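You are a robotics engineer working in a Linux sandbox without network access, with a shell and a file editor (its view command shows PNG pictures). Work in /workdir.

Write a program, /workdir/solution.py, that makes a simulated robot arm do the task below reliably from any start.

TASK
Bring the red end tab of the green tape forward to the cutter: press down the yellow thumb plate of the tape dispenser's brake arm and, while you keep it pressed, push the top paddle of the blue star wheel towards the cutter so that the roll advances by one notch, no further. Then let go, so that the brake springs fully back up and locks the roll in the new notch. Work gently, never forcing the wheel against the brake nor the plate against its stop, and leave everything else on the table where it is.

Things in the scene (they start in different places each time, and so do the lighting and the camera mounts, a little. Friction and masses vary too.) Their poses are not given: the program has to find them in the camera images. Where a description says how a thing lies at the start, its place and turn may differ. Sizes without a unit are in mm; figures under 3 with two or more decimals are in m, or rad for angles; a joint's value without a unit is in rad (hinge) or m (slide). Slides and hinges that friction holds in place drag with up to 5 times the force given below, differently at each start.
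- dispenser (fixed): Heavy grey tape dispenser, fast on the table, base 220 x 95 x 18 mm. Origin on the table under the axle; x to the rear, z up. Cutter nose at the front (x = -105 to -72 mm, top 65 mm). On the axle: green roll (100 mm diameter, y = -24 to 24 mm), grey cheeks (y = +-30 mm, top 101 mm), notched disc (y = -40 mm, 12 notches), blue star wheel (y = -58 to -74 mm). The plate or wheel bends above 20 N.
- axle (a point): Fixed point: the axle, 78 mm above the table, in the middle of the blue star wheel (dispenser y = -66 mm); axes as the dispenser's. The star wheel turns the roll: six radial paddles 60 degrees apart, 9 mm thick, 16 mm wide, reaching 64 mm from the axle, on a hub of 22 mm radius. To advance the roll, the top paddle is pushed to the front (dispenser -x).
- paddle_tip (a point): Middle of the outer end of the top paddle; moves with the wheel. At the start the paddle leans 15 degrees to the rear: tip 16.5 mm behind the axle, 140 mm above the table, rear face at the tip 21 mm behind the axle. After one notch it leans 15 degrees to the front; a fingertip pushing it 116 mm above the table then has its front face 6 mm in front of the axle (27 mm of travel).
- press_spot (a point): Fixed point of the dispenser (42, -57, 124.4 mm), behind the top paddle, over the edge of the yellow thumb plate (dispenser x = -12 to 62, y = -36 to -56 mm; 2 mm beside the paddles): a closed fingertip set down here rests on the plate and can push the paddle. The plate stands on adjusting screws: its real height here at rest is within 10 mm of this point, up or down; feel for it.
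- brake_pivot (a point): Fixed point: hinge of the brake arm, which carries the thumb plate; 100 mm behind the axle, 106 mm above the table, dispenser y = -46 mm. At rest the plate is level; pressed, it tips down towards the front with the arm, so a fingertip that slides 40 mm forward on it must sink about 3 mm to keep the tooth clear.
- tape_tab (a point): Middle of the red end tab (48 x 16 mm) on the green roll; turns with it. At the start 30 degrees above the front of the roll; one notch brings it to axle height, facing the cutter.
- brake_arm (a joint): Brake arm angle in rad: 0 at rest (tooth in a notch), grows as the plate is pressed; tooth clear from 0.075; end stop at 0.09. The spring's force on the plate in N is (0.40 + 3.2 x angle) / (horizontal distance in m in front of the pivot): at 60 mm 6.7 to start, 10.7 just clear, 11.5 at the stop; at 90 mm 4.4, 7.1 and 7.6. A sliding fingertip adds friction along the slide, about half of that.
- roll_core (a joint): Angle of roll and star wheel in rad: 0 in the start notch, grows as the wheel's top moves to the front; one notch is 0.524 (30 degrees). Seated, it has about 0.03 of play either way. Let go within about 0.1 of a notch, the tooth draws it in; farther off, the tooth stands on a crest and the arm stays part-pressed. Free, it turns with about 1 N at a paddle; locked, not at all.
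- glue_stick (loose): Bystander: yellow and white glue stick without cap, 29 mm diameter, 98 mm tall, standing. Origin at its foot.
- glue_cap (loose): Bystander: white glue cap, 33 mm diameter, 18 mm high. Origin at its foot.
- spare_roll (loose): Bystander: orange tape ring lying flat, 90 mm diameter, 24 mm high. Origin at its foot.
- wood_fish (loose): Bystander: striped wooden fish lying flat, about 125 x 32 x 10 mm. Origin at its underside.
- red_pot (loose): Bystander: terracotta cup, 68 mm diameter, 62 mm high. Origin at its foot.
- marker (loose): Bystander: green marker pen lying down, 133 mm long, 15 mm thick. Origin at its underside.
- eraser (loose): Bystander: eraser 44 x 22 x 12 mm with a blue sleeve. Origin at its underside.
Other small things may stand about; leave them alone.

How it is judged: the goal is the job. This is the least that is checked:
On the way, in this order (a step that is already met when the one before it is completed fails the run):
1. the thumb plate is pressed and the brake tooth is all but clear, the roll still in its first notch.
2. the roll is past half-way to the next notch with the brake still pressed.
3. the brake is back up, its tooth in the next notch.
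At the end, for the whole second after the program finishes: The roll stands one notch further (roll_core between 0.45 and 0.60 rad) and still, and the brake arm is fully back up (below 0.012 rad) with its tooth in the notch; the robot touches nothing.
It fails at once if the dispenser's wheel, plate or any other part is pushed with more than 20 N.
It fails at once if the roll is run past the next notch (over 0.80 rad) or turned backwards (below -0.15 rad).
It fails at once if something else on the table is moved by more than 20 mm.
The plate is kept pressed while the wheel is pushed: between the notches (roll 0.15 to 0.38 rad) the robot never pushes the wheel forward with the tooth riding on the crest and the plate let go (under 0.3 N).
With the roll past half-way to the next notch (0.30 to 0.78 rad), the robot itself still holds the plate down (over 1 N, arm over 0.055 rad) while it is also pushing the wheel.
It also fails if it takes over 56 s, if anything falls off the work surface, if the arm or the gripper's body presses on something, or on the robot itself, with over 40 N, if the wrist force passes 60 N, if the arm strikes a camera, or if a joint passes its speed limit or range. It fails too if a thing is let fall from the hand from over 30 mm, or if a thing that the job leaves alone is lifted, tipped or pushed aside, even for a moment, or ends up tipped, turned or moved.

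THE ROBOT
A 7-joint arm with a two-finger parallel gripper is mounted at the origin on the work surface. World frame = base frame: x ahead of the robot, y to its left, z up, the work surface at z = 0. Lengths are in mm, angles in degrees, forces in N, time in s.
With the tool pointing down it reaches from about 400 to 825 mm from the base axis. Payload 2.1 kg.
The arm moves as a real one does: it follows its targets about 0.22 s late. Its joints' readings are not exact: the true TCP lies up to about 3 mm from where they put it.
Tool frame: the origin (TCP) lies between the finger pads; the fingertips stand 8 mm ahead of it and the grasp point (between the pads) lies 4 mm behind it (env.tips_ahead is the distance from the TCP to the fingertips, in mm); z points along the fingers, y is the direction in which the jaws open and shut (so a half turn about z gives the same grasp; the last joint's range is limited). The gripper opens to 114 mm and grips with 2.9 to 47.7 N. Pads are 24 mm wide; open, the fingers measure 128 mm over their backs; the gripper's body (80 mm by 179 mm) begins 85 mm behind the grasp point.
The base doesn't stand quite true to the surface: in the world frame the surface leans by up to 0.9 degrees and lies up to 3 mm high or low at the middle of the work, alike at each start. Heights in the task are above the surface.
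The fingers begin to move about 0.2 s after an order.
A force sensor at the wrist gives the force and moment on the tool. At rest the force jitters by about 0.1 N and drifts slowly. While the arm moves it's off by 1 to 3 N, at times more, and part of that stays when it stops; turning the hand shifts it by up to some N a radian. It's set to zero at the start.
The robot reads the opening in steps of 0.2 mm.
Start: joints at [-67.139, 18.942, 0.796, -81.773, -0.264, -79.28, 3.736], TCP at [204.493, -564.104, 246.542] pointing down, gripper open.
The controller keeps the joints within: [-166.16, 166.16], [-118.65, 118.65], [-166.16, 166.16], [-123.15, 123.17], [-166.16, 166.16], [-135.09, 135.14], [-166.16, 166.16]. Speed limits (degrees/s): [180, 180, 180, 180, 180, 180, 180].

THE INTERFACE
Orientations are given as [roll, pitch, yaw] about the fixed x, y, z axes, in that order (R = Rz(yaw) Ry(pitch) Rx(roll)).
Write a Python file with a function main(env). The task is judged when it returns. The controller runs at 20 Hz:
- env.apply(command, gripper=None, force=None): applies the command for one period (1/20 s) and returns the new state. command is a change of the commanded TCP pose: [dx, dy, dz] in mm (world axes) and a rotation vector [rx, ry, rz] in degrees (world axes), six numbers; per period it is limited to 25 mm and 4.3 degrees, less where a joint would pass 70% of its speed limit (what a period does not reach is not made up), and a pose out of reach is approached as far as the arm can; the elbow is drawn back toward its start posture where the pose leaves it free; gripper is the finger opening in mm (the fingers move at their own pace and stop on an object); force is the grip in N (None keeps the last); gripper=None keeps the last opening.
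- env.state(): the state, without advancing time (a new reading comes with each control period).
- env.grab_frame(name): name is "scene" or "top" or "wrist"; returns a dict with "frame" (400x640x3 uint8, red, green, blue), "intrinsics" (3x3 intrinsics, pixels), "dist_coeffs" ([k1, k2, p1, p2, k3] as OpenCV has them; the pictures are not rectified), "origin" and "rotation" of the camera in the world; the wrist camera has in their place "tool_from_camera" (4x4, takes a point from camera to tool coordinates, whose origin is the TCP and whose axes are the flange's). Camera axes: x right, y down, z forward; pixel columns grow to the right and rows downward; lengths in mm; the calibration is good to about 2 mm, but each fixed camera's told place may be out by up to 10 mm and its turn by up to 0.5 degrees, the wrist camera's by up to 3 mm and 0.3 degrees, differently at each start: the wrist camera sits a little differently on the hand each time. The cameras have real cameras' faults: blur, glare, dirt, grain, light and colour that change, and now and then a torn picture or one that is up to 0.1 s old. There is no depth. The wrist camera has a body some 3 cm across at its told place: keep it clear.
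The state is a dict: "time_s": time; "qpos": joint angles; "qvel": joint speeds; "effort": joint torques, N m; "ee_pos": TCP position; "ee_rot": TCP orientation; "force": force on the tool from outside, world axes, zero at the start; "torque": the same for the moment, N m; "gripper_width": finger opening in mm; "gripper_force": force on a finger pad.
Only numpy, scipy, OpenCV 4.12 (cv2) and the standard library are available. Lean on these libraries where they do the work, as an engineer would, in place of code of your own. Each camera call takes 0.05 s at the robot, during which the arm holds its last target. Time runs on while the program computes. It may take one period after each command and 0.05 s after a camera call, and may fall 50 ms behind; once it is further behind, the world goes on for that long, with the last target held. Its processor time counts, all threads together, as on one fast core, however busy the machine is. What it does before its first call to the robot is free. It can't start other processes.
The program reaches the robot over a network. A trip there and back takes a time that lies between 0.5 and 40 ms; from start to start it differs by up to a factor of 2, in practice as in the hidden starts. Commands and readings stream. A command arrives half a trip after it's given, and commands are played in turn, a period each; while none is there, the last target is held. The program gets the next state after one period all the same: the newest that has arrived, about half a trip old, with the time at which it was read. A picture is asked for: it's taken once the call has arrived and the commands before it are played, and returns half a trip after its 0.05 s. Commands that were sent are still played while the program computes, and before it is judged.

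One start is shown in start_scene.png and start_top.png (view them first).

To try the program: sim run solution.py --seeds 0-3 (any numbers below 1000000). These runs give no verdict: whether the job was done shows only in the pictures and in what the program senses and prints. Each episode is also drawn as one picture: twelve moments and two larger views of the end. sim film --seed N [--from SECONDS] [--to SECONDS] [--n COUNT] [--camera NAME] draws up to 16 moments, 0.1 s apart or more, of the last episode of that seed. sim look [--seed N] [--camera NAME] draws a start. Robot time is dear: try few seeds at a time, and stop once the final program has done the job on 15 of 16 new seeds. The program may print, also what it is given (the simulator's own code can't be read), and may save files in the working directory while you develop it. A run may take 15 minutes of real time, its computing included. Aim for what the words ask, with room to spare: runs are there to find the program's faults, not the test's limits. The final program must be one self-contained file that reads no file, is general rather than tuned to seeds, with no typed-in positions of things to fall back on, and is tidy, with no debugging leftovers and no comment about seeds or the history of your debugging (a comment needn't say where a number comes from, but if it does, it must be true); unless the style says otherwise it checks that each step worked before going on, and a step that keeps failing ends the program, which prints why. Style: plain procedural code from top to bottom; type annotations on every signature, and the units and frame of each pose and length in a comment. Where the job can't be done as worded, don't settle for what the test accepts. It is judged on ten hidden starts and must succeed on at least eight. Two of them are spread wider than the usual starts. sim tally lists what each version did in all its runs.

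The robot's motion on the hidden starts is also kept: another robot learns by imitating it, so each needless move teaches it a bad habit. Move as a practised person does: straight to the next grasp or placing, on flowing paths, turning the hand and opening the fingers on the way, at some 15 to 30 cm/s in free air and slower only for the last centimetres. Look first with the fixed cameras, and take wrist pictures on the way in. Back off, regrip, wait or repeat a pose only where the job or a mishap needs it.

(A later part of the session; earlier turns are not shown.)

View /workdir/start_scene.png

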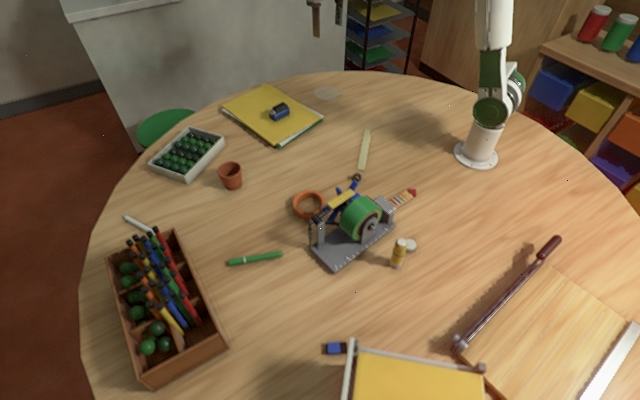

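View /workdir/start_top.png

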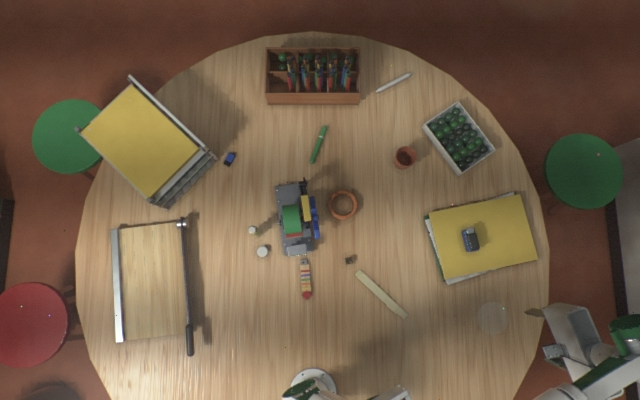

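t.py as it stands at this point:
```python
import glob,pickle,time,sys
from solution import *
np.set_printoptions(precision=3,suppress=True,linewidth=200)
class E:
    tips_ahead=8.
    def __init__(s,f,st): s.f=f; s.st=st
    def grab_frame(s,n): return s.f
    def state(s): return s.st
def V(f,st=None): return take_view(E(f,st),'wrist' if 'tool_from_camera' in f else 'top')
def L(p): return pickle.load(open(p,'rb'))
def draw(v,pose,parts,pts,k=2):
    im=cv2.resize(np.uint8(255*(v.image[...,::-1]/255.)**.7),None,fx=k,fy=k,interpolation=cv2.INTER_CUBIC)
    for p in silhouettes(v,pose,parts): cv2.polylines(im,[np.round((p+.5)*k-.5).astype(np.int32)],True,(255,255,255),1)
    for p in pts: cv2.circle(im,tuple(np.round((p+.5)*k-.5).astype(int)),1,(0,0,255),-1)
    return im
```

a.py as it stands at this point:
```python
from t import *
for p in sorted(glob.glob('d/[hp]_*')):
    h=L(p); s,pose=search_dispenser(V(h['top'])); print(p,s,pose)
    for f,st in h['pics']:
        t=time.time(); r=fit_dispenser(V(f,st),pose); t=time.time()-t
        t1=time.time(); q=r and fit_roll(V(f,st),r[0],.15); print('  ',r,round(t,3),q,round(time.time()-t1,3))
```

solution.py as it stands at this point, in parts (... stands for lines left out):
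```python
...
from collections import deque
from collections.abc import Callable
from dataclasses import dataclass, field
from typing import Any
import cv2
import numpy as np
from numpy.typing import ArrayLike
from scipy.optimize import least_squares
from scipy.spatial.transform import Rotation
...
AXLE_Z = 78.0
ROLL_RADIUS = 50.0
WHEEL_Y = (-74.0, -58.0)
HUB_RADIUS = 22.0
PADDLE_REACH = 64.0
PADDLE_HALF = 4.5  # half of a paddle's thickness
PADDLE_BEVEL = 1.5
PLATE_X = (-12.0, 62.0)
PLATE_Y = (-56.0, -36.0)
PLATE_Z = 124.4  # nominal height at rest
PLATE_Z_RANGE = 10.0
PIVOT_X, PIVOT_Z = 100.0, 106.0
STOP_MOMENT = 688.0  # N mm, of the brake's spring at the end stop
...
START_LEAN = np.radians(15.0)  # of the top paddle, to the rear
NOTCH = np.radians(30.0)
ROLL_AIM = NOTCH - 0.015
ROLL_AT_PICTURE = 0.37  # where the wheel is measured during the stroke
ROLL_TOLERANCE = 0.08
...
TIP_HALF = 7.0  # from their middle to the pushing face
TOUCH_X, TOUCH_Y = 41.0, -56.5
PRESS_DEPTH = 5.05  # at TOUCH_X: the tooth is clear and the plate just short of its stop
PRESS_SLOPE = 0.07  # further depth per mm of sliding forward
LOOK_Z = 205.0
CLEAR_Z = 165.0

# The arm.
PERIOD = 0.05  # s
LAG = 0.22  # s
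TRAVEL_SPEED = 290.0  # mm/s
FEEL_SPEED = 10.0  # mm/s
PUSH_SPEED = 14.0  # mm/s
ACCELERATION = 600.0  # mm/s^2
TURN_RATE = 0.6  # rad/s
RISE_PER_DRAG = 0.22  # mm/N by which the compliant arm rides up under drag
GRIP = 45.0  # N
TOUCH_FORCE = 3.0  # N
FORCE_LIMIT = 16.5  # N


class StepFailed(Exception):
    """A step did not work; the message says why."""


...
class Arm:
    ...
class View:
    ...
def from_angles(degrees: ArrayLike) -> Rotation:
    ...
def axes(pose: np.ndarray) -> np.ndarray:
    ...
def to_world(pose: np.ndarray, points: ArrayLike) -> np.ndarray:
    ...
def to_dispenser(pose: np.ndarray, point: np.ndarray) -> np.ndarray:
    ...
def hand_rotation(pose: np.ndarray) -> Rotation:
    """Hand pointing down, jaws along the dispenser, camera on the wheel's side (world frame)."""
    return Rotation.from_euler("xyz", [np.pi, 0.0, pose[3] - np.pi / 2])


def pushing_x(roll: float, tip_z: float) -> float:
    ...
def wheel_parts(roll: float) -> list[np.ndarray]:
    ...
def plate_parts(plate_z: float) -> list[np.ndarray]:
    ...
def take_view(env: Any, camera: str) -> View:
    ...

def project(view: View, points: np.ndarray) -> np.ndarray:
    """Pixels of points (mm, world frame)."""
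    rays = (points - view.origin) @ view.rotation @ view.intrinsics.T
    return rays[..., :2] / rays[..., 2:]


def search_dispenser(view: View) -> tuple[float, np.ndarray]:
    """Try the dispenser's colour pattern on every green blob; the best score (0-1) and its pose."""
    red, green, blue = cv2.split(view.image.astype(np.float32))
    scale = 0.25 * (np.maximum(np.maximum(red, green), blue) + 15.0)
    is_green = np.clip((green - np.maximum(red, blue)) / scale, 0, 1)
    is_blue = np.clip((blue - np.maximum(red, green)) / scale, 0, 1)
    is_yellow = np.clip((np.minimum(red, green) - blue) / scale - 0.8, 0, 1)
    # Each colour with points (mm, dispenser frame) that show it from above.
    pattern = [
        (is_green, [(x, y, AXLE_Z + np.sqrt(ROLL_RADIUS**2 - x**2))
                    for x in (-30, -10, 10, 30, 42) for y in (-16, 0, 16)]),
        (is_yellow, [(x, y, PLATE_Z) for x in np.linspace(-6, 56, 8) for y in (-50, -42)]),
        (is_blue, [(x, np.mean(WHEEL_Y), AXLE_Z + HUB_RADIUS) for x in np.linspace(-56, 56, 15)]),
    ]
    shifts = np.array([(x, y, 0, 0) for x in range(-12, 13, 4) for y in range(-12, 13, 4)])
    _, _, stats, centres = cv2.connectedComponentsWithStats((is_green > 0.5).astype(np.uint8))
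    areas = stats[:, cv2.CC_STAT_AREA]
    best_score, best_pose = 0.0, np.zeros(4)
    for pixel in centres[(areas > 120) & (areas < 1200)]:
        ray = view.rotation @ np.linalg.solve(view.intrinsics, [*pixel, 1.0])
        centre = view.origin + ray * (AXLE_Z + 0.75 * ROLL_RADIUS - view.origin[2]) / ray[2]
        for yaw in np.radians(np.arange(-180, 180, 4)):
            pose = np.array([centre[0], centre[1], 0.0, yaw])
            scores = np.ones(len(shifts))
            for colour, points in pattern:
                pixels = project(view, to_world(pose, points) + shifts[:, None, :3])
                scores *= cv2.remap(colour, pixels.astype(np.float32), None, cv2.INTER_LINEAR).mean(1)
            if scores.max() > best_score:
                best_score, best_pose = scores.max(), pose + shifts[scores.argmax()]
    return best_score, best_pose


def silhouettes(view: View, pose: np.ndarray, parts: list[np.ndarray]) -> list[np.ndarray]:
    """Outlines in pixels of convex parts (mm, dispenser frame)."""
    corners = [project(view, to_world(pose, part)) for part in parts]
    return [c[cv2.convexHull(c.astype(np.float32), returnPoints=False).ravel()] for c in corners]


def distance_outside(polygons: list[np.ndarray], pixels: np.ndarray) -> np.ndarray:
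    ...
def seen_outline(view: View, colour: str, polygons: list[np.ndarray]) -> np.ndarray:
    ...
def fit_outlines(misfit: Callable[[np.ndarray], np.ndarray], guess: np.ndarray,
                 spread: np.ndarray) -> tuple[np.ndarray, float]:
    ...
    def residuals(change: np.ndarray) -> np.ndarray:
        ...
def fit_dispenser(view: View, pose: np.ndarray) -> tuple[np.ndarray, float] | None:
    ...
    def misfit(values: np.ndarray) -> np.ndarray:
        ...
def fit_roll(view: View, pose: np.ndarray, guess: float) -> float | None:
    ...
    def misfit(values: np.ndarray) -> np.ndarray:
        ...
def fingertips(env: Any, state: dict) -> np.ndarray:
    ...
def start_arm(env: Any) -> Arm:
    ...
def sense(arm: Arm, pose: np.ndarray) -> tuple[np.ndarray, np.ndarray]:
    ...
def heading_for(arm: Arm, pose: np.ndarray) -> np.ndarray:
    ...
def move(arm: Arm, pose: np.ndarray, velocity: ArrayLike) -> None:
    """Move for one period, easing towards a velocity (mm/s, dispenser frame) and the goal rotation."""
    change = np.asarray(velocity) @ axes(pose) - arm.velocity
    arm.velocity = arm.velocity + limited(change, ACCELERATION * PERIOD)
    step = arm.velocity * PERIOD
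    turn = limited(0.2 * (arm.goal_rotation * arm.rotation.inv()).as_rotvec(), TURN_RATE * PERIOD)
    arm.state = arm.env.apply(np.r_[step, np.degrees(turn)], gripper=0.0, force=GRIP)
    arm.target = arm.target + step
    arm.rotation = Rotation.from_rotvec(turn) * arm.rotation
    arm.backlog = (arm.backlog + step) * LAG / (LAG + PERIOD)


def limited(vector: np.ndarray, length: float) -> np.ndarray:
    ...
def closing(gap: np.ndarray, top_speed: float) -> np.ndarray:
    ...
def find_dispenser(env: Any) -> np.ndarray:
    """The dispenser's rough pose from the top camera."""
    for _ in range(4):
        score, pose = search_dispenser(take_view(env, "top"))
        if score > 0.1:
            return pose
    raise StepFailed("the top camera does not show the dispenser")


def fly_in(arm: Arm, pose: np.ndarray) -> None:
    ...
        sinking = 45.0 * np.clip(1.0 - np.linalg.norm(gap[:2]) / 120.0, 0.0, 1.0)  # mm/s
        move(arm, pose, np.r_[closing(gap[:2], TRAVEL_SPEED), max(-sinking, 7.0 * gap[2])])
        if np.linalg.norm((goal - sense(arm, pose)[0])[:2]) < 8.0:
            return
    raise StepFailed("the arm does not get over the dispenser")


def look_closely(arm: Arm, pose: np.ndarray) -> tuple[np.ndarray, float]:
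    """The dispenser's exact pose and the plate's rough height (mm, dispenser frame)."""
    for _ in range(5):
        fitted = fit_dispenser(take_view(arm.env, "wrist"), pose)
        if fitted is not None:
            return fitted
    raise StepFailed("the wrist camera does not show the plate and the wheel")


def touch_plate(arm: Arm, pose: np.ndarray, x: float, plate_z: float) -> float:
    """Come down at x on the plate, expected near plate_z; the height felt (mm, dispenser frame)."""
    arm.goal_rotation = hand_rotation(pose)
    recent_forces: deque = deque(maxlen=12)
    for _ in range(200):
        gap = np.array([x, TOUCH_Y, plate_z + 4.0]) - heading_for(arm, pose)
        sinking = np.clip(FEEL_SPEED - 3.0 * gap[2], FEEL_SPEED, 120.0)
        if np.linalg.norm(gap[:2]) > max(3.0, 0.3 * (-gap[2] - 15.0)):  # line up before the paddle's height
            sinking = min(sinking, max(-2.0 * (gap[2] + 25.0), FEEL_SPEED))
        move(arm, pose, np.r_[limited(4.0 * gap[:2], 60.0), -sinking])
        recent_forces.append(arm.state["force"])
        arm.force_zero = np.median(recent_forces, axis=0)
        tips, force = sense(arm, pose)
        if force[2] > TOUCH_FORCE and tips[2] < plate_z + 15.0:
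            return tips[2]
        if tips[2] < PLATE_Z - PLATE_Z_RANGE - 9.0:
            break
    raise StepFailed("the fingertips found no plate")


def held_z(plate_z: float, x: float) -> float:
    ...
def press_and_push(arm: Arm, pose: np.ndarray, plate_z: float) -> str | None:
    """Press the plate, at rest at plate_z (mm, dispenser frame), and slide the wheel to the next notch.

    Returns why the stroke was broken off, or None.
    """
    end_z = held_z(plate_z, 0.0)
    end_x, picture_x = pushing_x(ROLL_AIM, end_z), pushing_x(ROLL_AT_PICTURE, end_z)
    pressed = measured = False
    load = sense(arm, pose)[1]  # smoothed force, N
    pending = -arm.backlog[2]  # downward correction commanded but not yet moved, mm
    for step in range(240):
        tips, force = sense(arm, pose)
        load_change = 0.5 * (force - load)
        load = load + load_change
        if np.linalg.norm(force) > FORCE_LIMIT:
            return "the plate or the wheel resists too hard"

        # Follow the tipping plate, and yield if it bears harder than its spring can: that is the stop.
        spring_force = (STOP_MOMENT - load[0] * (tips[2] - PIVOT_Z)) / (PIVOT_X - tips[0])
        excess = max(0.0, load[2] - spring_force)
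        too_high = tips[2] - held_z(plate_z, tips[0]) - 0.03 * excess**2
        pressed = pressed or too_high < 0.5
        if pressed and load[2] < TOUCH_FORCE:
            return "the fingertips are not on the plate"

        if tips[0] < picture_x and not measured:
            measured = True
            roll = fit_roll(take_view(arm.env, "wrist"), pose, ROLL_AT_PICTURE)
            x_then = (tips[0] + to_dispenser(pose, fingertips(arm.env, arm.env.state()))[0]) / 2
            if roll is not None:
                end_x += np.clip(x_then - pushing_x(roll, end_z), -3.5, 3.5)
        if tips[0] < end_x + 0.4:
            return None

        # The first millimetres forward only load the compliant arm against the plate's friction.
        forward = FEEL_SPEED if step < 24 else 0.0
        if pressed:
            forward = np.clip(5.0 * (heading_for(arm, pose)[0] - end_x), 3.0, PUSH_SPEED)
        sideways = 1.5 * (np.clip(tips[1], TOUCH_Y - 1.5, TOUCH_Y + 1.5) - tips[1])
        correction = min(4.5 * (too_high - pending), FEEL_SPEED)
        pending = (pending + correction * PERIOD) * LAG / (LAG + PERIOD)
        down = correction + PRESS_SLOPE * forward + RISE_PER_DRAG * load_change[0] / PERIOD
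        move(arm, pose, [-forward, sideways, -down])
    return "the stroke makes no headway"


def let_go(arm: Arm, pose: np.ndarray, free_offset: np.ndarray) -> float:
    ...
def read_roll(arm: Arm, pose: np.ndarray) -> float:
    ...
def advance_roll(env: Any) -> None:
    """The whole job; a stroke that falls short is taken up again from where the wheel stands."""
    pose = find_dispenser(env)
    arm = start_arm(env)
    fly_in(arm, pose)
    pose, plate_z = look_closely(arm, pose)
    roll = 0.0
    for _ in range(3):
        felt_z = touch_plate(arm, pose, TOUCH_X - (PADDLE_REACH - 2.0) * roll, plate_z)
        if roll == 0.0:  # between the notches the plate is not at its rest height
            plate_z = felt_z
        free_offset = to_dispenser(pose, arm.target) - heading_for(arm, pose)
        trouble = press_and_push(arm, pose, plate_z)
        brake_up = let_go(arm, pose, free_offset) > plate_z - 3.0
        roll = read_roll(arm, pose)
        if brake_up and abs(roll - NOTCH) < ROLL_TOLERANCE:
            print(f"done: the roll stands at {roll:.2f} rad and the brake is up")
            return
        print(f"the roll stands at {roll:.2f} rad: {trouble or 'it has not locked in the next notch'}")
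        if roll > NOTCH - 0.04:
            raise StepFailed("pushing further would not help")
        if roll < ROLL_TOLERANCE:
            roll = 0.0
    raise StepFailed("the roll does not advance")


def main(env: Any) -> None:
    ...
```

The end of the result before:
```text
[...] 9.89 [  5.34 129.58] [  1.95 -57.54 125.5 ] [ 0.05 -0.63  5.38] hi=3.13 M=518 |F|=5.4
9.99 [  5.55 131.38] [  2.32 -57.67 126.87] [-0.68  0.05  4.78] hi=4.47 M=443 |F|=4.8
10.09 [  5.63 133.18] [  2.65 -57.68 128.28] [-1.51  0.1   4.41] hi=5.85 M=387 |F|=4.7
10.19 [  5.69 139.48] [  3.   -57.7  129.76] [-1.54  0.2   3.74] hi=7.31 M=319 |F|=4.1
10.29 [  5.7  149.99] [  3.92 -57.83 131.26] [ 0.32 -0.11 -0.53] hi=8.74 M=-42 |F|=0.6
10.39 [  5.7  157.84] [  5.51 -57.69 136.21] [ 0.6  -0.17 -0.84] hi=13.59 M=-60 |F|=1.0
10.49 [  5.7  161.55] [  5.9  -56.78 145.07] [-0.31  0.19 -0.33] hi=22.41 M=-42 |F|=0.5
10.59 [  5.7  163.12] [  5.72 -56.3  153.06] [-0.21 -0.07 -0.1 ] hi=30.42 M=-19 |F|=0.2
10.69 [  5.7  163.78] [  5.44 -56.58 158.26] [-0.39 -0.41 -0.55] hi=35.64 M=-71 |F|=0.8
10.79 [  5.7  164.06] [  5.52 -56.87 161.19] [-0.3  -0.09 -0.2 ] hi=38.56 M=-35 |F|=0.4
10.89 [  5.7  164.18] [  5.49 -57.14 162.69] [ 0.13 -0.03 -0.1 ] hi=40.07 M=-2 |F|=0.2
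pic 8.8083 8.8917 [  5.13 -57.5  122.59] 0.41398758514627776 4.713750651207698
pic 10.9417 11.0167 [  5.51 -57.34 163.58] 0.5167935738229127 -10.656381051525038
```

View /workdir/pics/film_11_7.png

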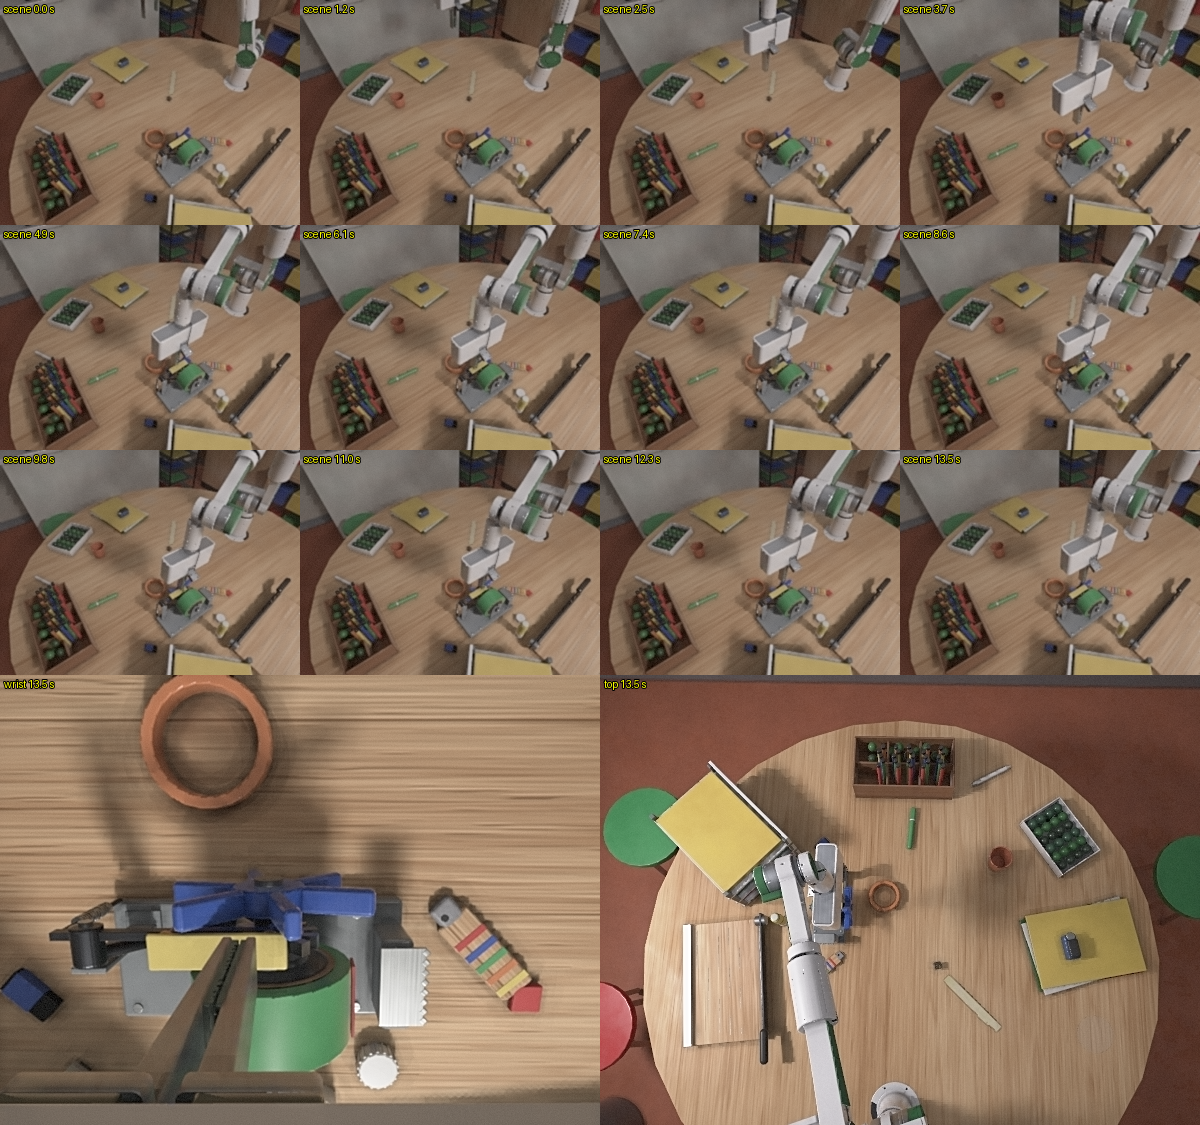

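```bash
cd /workdir; python3 - <<'E'
s=open('solution.py').read()
a=s.index("        sinking = np.clip(FEEL_SPEED - 3.0"); b=s.index("        move(arm, pose, np.r_[limited(4.0")
s=s[:a]+"""        headroom = -gap[2] - 2.0 * np.linalg.norm(gap[:2])  # a funnel: line up before the paddle's height
        sinking = np.clip(FEEL_SPEED + 3.5 * headroom, FEEL_SPEED, 120.0)
"""+s[b:]
s=s.replace("""        if force[2] > TOUCH_FORCE and tips[2] < plate_z + 15.0:
            return tips[2]
""","""        if force[2] > TOUCH_FORCE and tips[2] < plate_z + PLATE_Z_RANGE:
            return tips[2]
        if np.linalg.norm(force) > FORCE_LIMIT / 2:
            raise StepFailed("the fingertips met something other than the plate")
""")
s=s.replace("FORCE_LIMIT = 16.5","FORCE_LIMIT = 18.0")
s=s.replace("""    arm.state = arm.env.apply(np.r_[step, np.degrees(turn)], gripper=0.0, force=GRIP)
    arm.target = arm.target + step
""","""    state = arm.env.apply(np.r_[step, np.degrees(turn)], gripper=0.0, force=GRIP)
    periods = max(1.0, (state["time_s"] - arm.state["time_s"]) / PERIOD)
    arm.state, arm.target = state, arm.target + step
""").replace("    arm.backlog = (arm.backlog + step) * LAG / (LAG + PERIOD)","    arm.backlog = (arm.backlog * LAG_DECAY ** (periods - 1.0) + step) * LAG_DECAY")
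s=s.replace("(pending + correction * PERIOD) * LAG / (LAG + PERIOD)","(pending + correction * PERIOD) * LAG_DECAY")
s=s.replace("LAG = 0.22  # s\n","LAG = 0.22  # s\nLAG_DECAY = LAG / (LAG + PERIOD)  # share of a commanded move still to come after a period\n")
open('solution.py','w').write(s)
E
for s in $(seq 100 129); do sim look --seed $s --camera top; done | sed 's/picture: //' > d/looks.txt
cat > a.py <<'E'
from t import *
import solution
top=L(sorted(glob.glob('d/s_*'))[0])['top']; ims=[]
for p in open('d/looks.txt').read().split():
    f=dict(top); f['frame']=cv2.imread(p)[...,::-1].copy(); v=V(f); sc,pose=search_dispenser(v)
    c=project(v,to_world(pose,[0,-20,100])).astype(int)
    im=draw(v,pose,plate_parts(124),[],2)[2*c[1]-90:2*c[1]+90,2*c[0]-90:2*c[0]+90].copy()
    v.image[c[1]-35:c[1]+35,c[0]-35:c[0]+35]=0
    print(round(sc,2),round(search_dispenser(v)[0],3),pose); ims.append(im)
cv2.imwrite('d/m.png',np.vstack([np.hstack(ims[i:i+10]) for i in (0,10,20)]))
rng=np.random.default_rng(0)
for p in sorted(glob.glob('d/r_*')):
    h=L(p); C={n:(t,o) for n,t,o in h['calls']}; pose=C['look_closely'][1][0]
    n,f,s,s0=h['pics'][1]; v=V(f,s); ref=fit_dispenser(v,pose); e=[];fail=0
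    for k in range(25):
        r=fit_dispenser(v,pose+rng.uniform(-1,1,4)*[18,18,0,.12])
        if r is None: fail+=1
        else: e.append(np.r_[to_world(r[0],[41,-57,r[1]])-to_world(ref[0],[41,-57,ref[1]]),r[0][3]-ref[0][3]])
    print(p,fail,np.abs(e).max(0))
    for n,f,s,s0 in h['pics'][1:]:
        print('    ',[None if (r:=fit_roll(V(f,s),pose,g)) is None else round(float(r),3) for g in (0,.26,.37,.524)])
E
python3 a.py
```

View /workdir/d/m.png

```text
0.84 0.0 [573.737   5.062   0.     -0.14 ]
0.62 0.0 [508.677 -27.558   0.     -0.14 ]
0.68 0.0 [571.607 -23.813   0.      0.07 ]
0.26 0.0 [488.274  70.009   0.      0.489]
0.83 0.0 [494.198 -43.659   0.     -0.768]
0.86 0.0 [494.803  57.617   0.     -0.07 ]
0.51 0.0 [537.745  58.062   0.      0.768]
0.65 0.0 [511.959 131.442   0.      0.768]
0.44 0.0 [559.599 133.445   0.      0.559]
0.63 0.0 [ 604.521 -130.262    0.      -0.279]
0.64 0.0 [477.133  -2.192   0.     -0.209]
0.55 0.0 [499.634  85.616   0.      0.349]
0.55 0.0 [551.982  44.715   0.      0.349]
0.52 0.0 [564.209 -40.105   0.      0.209]
0.81 0.0 [486.707 -47.514   0.      0.07 ]
0.5 0.0 [505.32  -67.707   0.     -0.628]
0.0 0.0 [0. 0. 0. 0.]
0.78 0.0 [608.328 -59.097   0.     -0.14 ]
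0.34 0.0 [530.422 167.078   0.      0.14 ]
0.76 0.0 [562.025  75.67    0.     -0.209]
0.31 0.0 [494.087  -9.306   0.      0.209]
0.69 0.0 [463.603 -93.518   0.     -0.14 ]
0.48 0.0 [573.439  78.813   0.      0.07 ]
0.02 0.0 [529.509 -56.803   0.     -0.698]
0.82 0.0 [611.129 -17.596   0.     -0.14 ]
0.41 0.0 [630.81   73.043   0.     -0.209]
0.53 0.0 [500.029 132.677   0.      0.209]
0.32 0.0 [475.597  52.389   0.     -0.07 ]
0.57 0.0 [535.91  -17.298   0.     -0.14 ]
0.53 0.0 [575.328  11.099   0.     -0.279]
Traceback (most recent call last):
  File "/workdir/a.py", line 10, in <module>
    cv2.imwrite('d/m.png',np.vstack([np.hstack(ims[i:i+10]) for i in (0,10,20)]))
                                     ~~~~~~~~~^^^^^^^^^^^^^
ValueError: all the input array dimensions except for the concatenation axis must match exactly, but along dimension 0, the array at index 0 has size 180 and the array at index 6 has size 70
```

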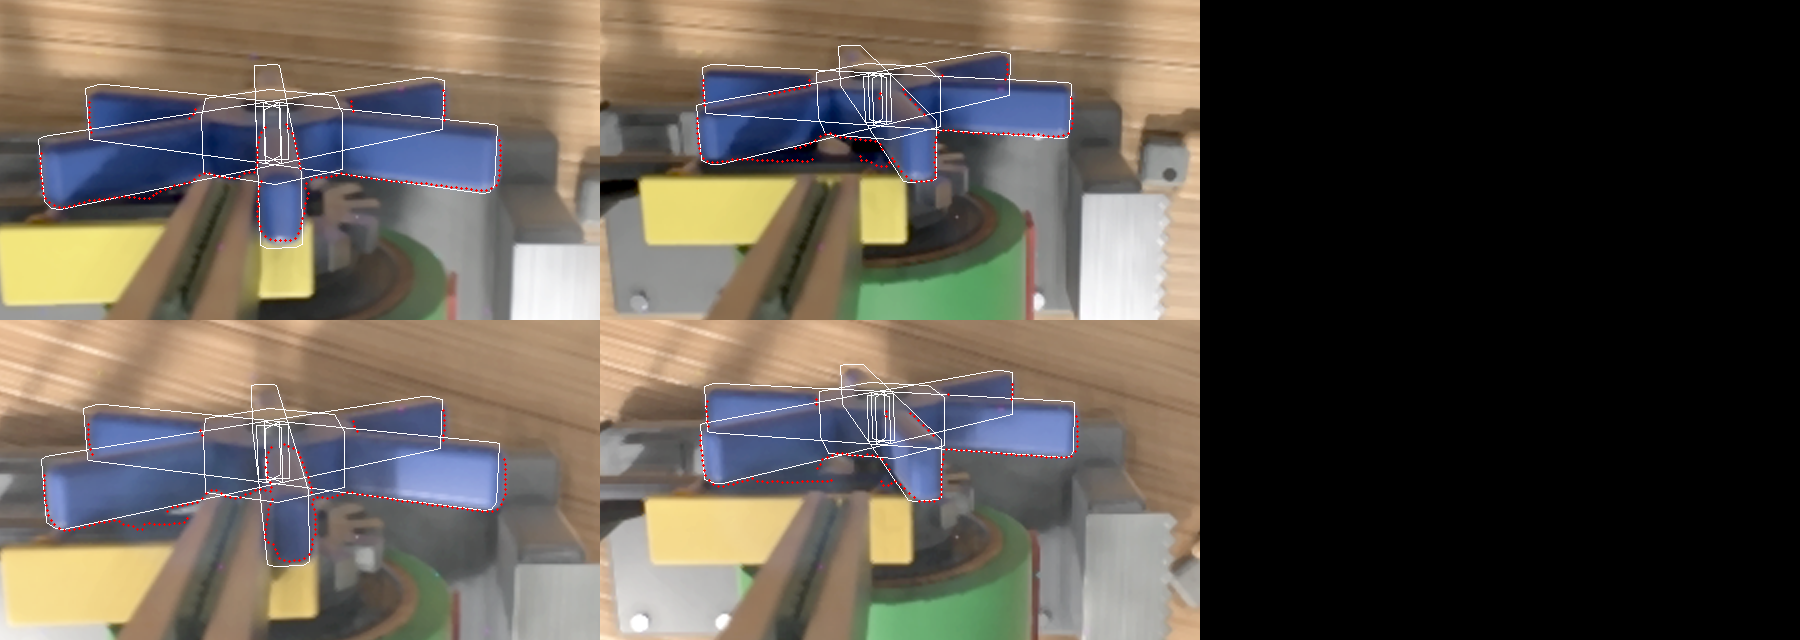

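```bash
cd /workdir; python3 -c "
import cv2,numpy as np
P=open('d/looks.txt').read().split()
cv2.imwrite('d/m.png',np.vstack([np.hstack([cv2.resize(cv2.imread(P[i])[100:320,180:460],None,fx=3,fy=3,interpolation=cv2.INTER_CUBIC) for i in r]) for r in ((16,23),(3,20))]))"
```

View /workdir/d/m.png

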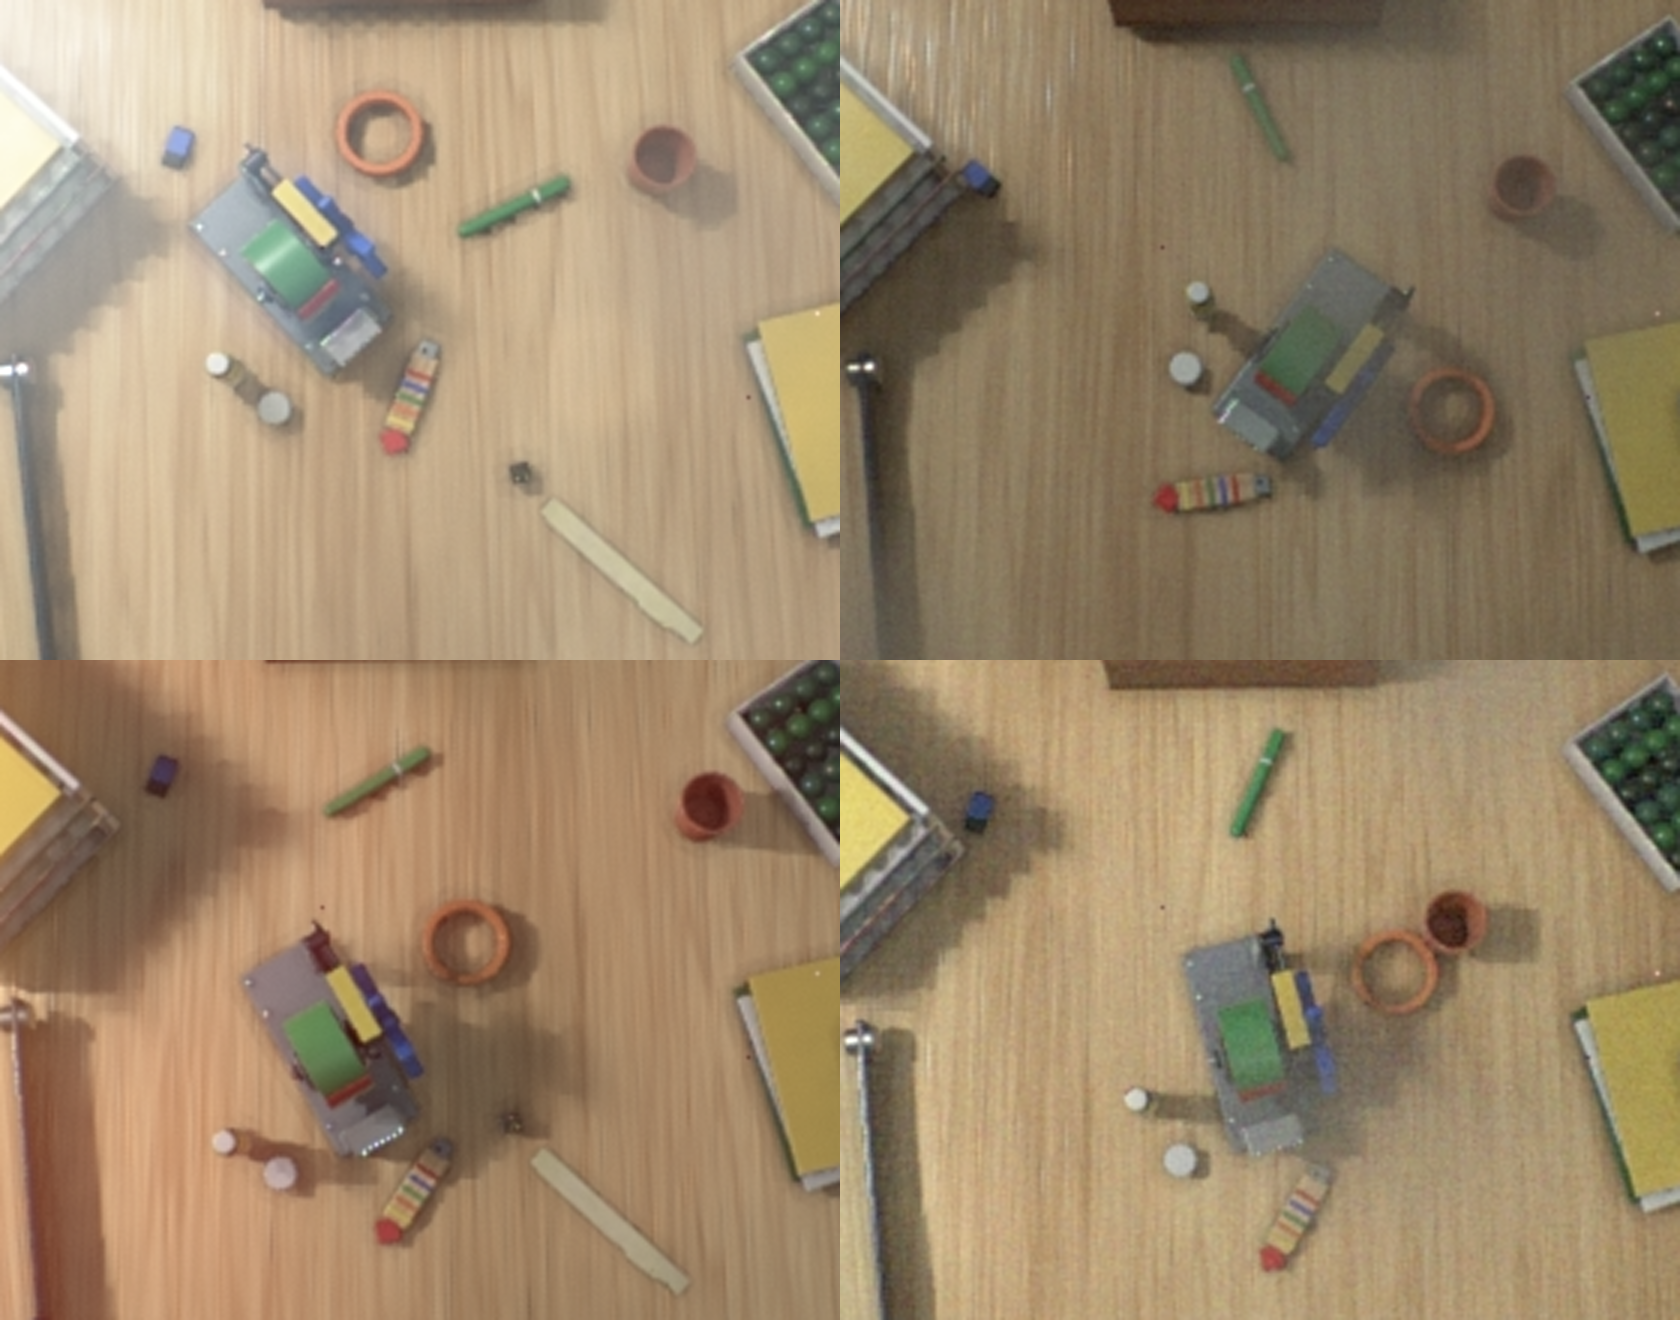

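```bash
cd /workdir; python3 - <<'E'
s=open('solution.py').read()
a=s.index("def search_dispenser"); b=s.index("def silhouettes")
s=s[:a]+'''def colour_pattern() -> tuple[np.ndarray, np.ndarray]:
    """Points (mm, dispenser frame) seen from above, and their rough chroma (Lab a and b)."""
    patches = [
        ((-35, 25), [(x, y, AXLE_Z + np.sqrt(ROLL_RADIUS**2 - x**2))  # green roll
                     for x in (-28, -10, 10, 28, 42) for y in (-17, 0, 17)]),
        ((30, 20), [(-43, y, AXLE_Z + 25) for y in (-17, -6, 6, 17)]),  # red tab
        ((-3, 50), [(x, y, PLATE_Z) for x in np.linspace(-6, 56, 8) for y in (-50, -42)]),  # yellow plate
        ((10, -30), [(x, -66, AXLE_Z + HUB_RADIUS) for x in np.linspace(-56, 56, 15)]),  # blue wheel
        ((0, 0), [(x, y, z) for x, z in ((-90, 65), (-65, 18), (75, 18), (95, 18))  # grey nose and base
                  for y in (-15, 0, 15)]),
    ]
    return (np.vstack([points for _, points in patches]),
            np.vstack([np.tile(chroma, (len(points), 1)) for chroma, points in patches]))


def search_dispenser(view: View) -> tuple[float, np.ndarray]:
    """Correlate the colour pattern around the greenest spots; the best score (up to 1) and its pose."""
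    chroma = cv2.cvtColor(view.image, cv2.COLOR_RGB2Lab)[..., 1:].astype(np.float32)
    greenness = cv2.blur(chroma[..., 0], (41, 41)) - cv2.blur(chroma[..., 0], (15, 15))
    peaks = np.argwhere((greenness == cv2.dilate(greenness, np.ones((31, 31)))) & (greenness > 1.5))
    rays = np.c_[peaks[:, ::-1], np.ones(len(peaks))] @ np.linalg.inv(view.intrinsics).T @ view.rotation.T
    spots = view.origin + rays * (AXLE_Z + 0.75 * ROLL_RADIUS - view.origin[2]) / rays[:, 2:]
    spots = spots[np.argsort(-greenness[tuple(peaks.T)])]
    spots = spots[np.hypot(spots[:, 0], spots[:, 1]) < REACH][:6]

    points, expected = colour_pattern()
    expected = (expected - expected.mean(0)).ravel()
    shifts = np.array([(x, y, 0, 0) for x in range(-12, 13, 4) for y in range(-12, 13, 4)])
    best_score, best_pose = 0.0, np.zeros(4)
    for spot in spots:
        for yaw in np.radians(np.arange(-180, 180, 4)):
            pose = np.array([spot[0], spot[1], 0.0, yaw])
            pixels = project(view, to_world(pose, points) + shifts[:, None, :3]).astype(np.float32)
            seen = cv2.remap(chroma, pixels, None, cv2.INTER_LINEAR, borderMode=cv2.BORDER_REPLICATE)
            seen = (seen - seen.mean(1, keepdims=True)).reshape(len(shifts), -1)
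            scores = seen @ expected / ((np.linalg.norm(seen, axis=1) + 1.0) * np.linalg.norm(expected))
            if scores.max() > best_score:
                best_score, best_pose = scores.max(), pose + shifts[scores.argmax()]
    return best_score, best_pose


'''+s[b:]
s=s.replace("PERIOD = 0.05  # s\n","REACH = 825.0  # mm from the base axis\nPERIOD = 0.05  # s\n")
s=s.replace('''    """The dispenser's rough pose from the top camera."""
    for _ in range(4):
        score, pose = search_dispenser(take_view(env, "top"))
        if score > 0.1:
            return pose
    raise StepFailed("the top camera does not show the dispenser")''','''    """The dispenser's rough pose from the fixed cameras."""
    for camera in ("top", "top", "scene", "top", "scene"):
        score, pose = search_dispenser(take_view(env, camera))
        if score > 0.72:
            return pose
    raise StepFailed("the fixed cameras do not show the dispenser")''')
s=s.replace('''    return Rotation.from_euler("xyz", [np.pi, 0.0, pose[3] - np.pi / 2])''','''    yaw = max(pose[3], np.arctan2(pose[1], pose[0]) - WRIST_ROOM)
    return Rotation.from_euler("xyz", [np.pi, 0.0, yaw - np.pi / 2])''')
s=s.replace("TURN_RATE = 0.6  # rad/s\n","TURN_RATE = 0.6  # rad/s\nWRIST_ROOM = np.radians(62.0)  # clockwise turn of the jaws from radial that the last joint allows\n")
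open('solution.py','w').write(s)
E
for s in $(seq 130 159); do sim look --seed $s --camera top; done | sed 's/picture: //' >> d/looks.txt
cat > a.py <<'E'
from t import *
top=L(sorted(glob.glob('d/s_*'))[0])['top']; ims=[]
for p in open('d/looks.txt').read().split():
    f=dict(top); f['frame']=cv2.imread(p)[...,::-1].copy(); v=V(f); t=time.time(); sc,pose=search_dispenser(v); t=time.time()-t
    c=project(v,to_world(pose,[0,-20,100])).astype(int)
    im=draw(v,pose,plate_parts(124),[],2)[2*c[1]-90:2*c[1]+90,2*c[0]-90:2*c[0]+90].copy()
    v.image[c[1]-35:c[1]+35,c[0]-35:c[0]+35]=v.image[c[1]+40,c[0]]
    print(round(sc,2),round(search_dispenser(v)[0],2),pose,round(t,2), round(np.degrees(np.arctan2(pose[1],pose[0])-pose[3]))); ims.append(im)
cv2.imwrite('d/m.png',np.vstack([np.hstack(ims[i:i+10]) for i in range(0,60,10)]))
for p in sorted(glob.glob('d/[hs]_*')):
    h=L(p); print(search_dispenser(V(h['top'])),search_dispenser(take_view(E(h['scene'],None),'scene')))
E
python3 a.py
cat > b.py <<'E'
from t import *
rng=np.random.default_rng(0)
def aug(f):
    f=dict(f); im=f['frame'].astype(float); a=rng.uniform(0,.5)
    im=(im*(1-a)+a*rng.uniform(100,230)*rng.uniform(.9,1.1,3))*rng.uniform(.88,1.12,3)*rng.uniform(.7,1.2)+rng.normal(0,rng.uniform(0,6),im.shape)
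    f['frame']=np.clip(im,0,255).astype(np.uint8); return f
for p in sorted(glob.glob('d/r_*')):
    h=L(p); C={n:(t,o) for n,t,o in h['calls']}; pose=C['look_closely'][1][0]
    n,f,s,s0=h['pics'][1]; v=V(f,s); ref=fit_dispenser(v,pose)
    for A in (0,1):
      e=[];fail=0
      for k in range(25):
        r=fit_dispenser(V(aug(f),s) if A else v,pose+rng.uniform(-1,1,4)*[18,18,0,.12])
        if r is None: fail+=1
        else: e.append(np.r_[to_dispenser(ref[0],to_world(r[0],[41,-57,r[1]]))-[41,-57,ref[1]],r[0][3]-ref[0][3]])
      print(p[-10:],A,fail,np.abs(e).max(0) if e else None)
    for n,f,s,s0 in h['pics'][-2:]:
        q=lambda f,g: None if (r:=fit_roll(V(f,s),pose,g)) is None else round(float(r),3)
        print('    ',[q(f,g) for g in (0,.26,.37,.524)],[q(aug(f),.45) for k in range(8)])
E
python3 b.py
```

View /workdir/d/m.png

```text
0.98 0.49 [572.429   8.455   0.     -0.14 ] 0.39 9
0.98 0.34 [508.255 -25.531   0.     -0.209] 0.2 9
0.97 0.42 [570.943 -25.101   0.      0.14 ] 0.24 -11
0.97 0.46 [489.357  73.51    0.      0.489] 0.23 -19
0.97 0.37 [495.49  -43.73    0.     -0.768] 0.23 39
0.98 0.43 [496.556  56.315   0.     -0.07 ] 0.18 10
0.97 0.44 [539.755  55.757   0.      0.768] 0.24 -38
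0.98 0.4 [511.274 131.006   0.      0.768] 0.2 -30
0.97 0.62 [560.82  133.382   0.      0.559] 0.2 -19
0.97 0.39 [ 606.156 -130.897    0.      -0.279] 0.24 4
0.98 0.33 [477.015  -6.42    0.     -0.209] 0.19 11
0.98 0.35 [498.119  85.014   0.      0.349] 0.2 -10
0.98 0.39 [550.993  45.996   0.      0.349] 0.2 -15
0.97 0.32 [563.64  -37.866   0.      0.209] 0.19 -16
0.9 0.43 [493.793 -45.63    0.      0.   ] 0.2 -5
0.97 0.4 [503.857 -70.716   0.     -0.628] 0.21 28
0.96 0.38 [613.663 107.847   0.      0.698] 0.24 -30
0.98 0.58 [605.887 -61.385   0.     -0.07 ] 0.24 -2
0.98 0.44 [527.944 165.816   0.      0.209] 0.19 5
0.98 0.33 [557.533  76.605   0.     -0.209] 0.19 20
0.94 0.47 [497.103  -9.568   0.      0.209] 0.23 -13
0.97 0.37 [461.812 -96.109   0.     -0.07 ] 0.23 -8
0.98 0.42 [572.12  77.78   0.     0.14] 0.18 0
0.93 0.41 [524.152 -55.554   0.     -0.559] 0.22 26
0.98 0.44 [612.187 -15.123   0.     -0.209] 0.21 11
0.95 0.47 [629.112  71.127   0.     -0.14 ] 0.22 14
0.98 0.42 [497.318 131.834   0.      0.279] 0.22 -1
0.94 0.39 [480.464  55.736   0.     -0.14 ] 0.19 15
0.98 0.37 [534.309 -17.183   0.     -0.14 ] 0.22 6
0.97 0.64 [575.42   10.216   0.     -0.279] 0.22 17
0.96 0.62 [494.714  36.283   0.      0.14 ] 0.22 -4
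0.96 0.43 [512.222  49.496   0.      0.419] 0.22 -18
0.98 0.54 [583.858  98.173   0.      0.209] 0.22 -2
0.97 0.49 [559.706  36.215   0.      0.489] 0.22 -24
0.98 0.41 [492.111  66.063   0.      0.07 ] 0.21 4
0.95 0.41 [ 571.716 -108.51     0.       0.349] 0.21 -31
0.98 0.35 [528.864  14.434   0.     -0.07 ] 0.21 6
0.98 0.44 [621.11  -11.2     0.     -0.489] 0.21 27
0.97 0.38 [540.006 171.578   0.     -0.489] 0.21 46
0.98 0.43 [540.538  57.521   0.      0.14 ] 0.22 -2
0.98 0.39 [534.978 181.394   0.     -0.07 ] 0.22 23
0.98 0.32 [591.622 -17.738   0.     -0.07 ] 0.22 2
0.98 0.45 [566.608 -39.009   0.      0.279] 0.22 -20
0.97 0.32 [563.125 -36.507   0.      0.279] 0.22 -20
0.95 0.44 [494.622  31.688   0.     -0.07 ] 0.22 8
0.98 0.41 [615.417  -7.425   0.     -0.489] 0.22 27
0.97 0.38 [ 593.28  -133.574    0.      -0.209] 0.24 -1
0.98 0.46 [607.991 -28.573   0.     -0.14 ] 0.22 5
0.98 0.42 [533.324 129.554   0.      0.   ] 0.24 14
0.96 0.4 [545.38  -97.077   0.     -0.14 ] 0.22 -2
0.96 0.53 [584.951  76.709   0.     -0.209] 0.16 19
0.94 0.58 [581.335 119.439   0.      0.419] 0.24 -12
0.94 0.4 [509.609 -66.805   0.     -0.349] 0.22 13
0.97 0.38 [470.723 101.967   0.      0.349] 0.23 -8
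0.97 0.57 [ 582.81  -112.992    0.      -0.14 ] 0.22 -3
0.98 0.58 [550.678 115.304   0.     -0.07 ] 0.2 16
0.96 0.45 [ 569.608 -154.295    0.      -0.768] 0.22 29
0.97 0.47 [577.203 172.09    0.      0.   ] 0.18 17
0.97 0.39 [487.383   2.044   0.     -0.419] 0.21 24
0.97 0.36 [515.062 -95.533   0.     -0.628] 0.19 25
(np.float64(0.9848591971545039), array([534.114, -41.538,   0.   ,  -0.14 ])) (np.float64(0.5969357106328779), array([546.306, -32.045,   0.   ,  -2.443]))
(np.float64(0.9793337605607579), array([555.924, 222.504,   0.   ,   0.349])) (np.float64(0.9027939187702504), array([543.261, 228.677,   0.   ,   0.349]))
(np.float64(0.9771012591736209), array([559.871, -24.953,   0.   ,  -0.349])) (np.float64(0.61000561026029), array([561.705, -21.407,   0.   ,  -2.583]))
(np.float64(0.9347367732638291), array([610.893,  28.564,   0.   ,  -0.14 ])) (np.float64(0.5748015478865492), array([595.877,  19.029,   0.   ,  -0.07 ]))
(np.float64(0.9474231439345012), array([559.556, -71.736,   0.   ,   0.   ])) (np.float64(0.6934103007918376), array([-178.802,  158.87 ,    0.   ,   -2.793]))
701394.pkl 0 6 [0.06  0.429 1.371 0.002]
701394.pkl 1 15 [ 0.362  5.573 18.572  0.017]
     [None, 0.506, 0.502, 0.507] [0.506, 0.507, 0.486, 0.509, None, 0.499, 0.48, 0.485]
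     [None, 0.499, 0.499, 0.499] [0.499, 0.488, 0.499, 0.492, 0.491, 0.481, 0.494, None]
259924.pkl 0 1 [0.048 0.165 0.307 0.002]
259924.pkl 1 1 [0.551 1.122 9.949 0.016]
     [None, 0.487, 0.487, 0.487] [0.487, 0.483, 0.482, 0.484, 0.485, 0.48, 0.485, 0.481]
     [-0.423, 0.624, 0.625, 0.624] [0.624, 0.621, 0.623, 0.62, None, 0.62, 0.605, 0.608]
580507.pkl 0 0 [0.676 1.313 4.522 0.014]
580507.pkl 1 4 [0.267 1.078 4.071 0.006]
     [None, 0.409, 0.409, 0.409] [0.402, 0.403, 0.407, 0.409, 0.409, 0.403, 0.406, 0.407]
     [None, 0.514, 0.514, 0.515] [0.512, 0.514, 0.506, 0.503, 0.501, None, 0.512, 0.512]
359247.pkl 0 8 [0.002 0.009 0.019 0.   ]
359247.pkl 1 4 [0.357 2.099 5.983 0.007]
     [None, 0.399, 0.4, 0.399] [0.401, 0.395, 0.398, 0.399, 0.398, 0.398, 0.395, 0.395]
     [None, 0.517, 0.517, 0.517] [0.517, 0.514, 0.517, 0.517, 0.517, 0.506, 0.513, 0.515]
615493.pkl 0 0 [0.056 0.061 0.337 0.002]
615493.pkl 1 5 [0.498 0.984 5.448 0.007]
     [None, 0.396, 0.397, 0.396] [0.394, 0.392, 0.395, 0.389, 0.392, 0.391, 0.39, 0.394]
     [None, 0.514, 0.515, 0.514] [0.518, 0.505, 0.512, 0.511, 0.518, 0.512, 0.503, 0.511]
071028.pkl 0 4 [0.005 0.034 0.094 0.   ]
071028.pkl 1 7 [1.255 1.959 9.171 0.019]
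     [0.413, 0.414, 0.413, 0.414] [0.391, None, 0.41, 0.416, 0.412, 0.411, 0.414, 0.411]
     [-0.531, 0.516, 0.517, 0.517] [0.503, 0.519, 0.515, 0.519, 0.505, 0.517, 0.505, 0.515]
```

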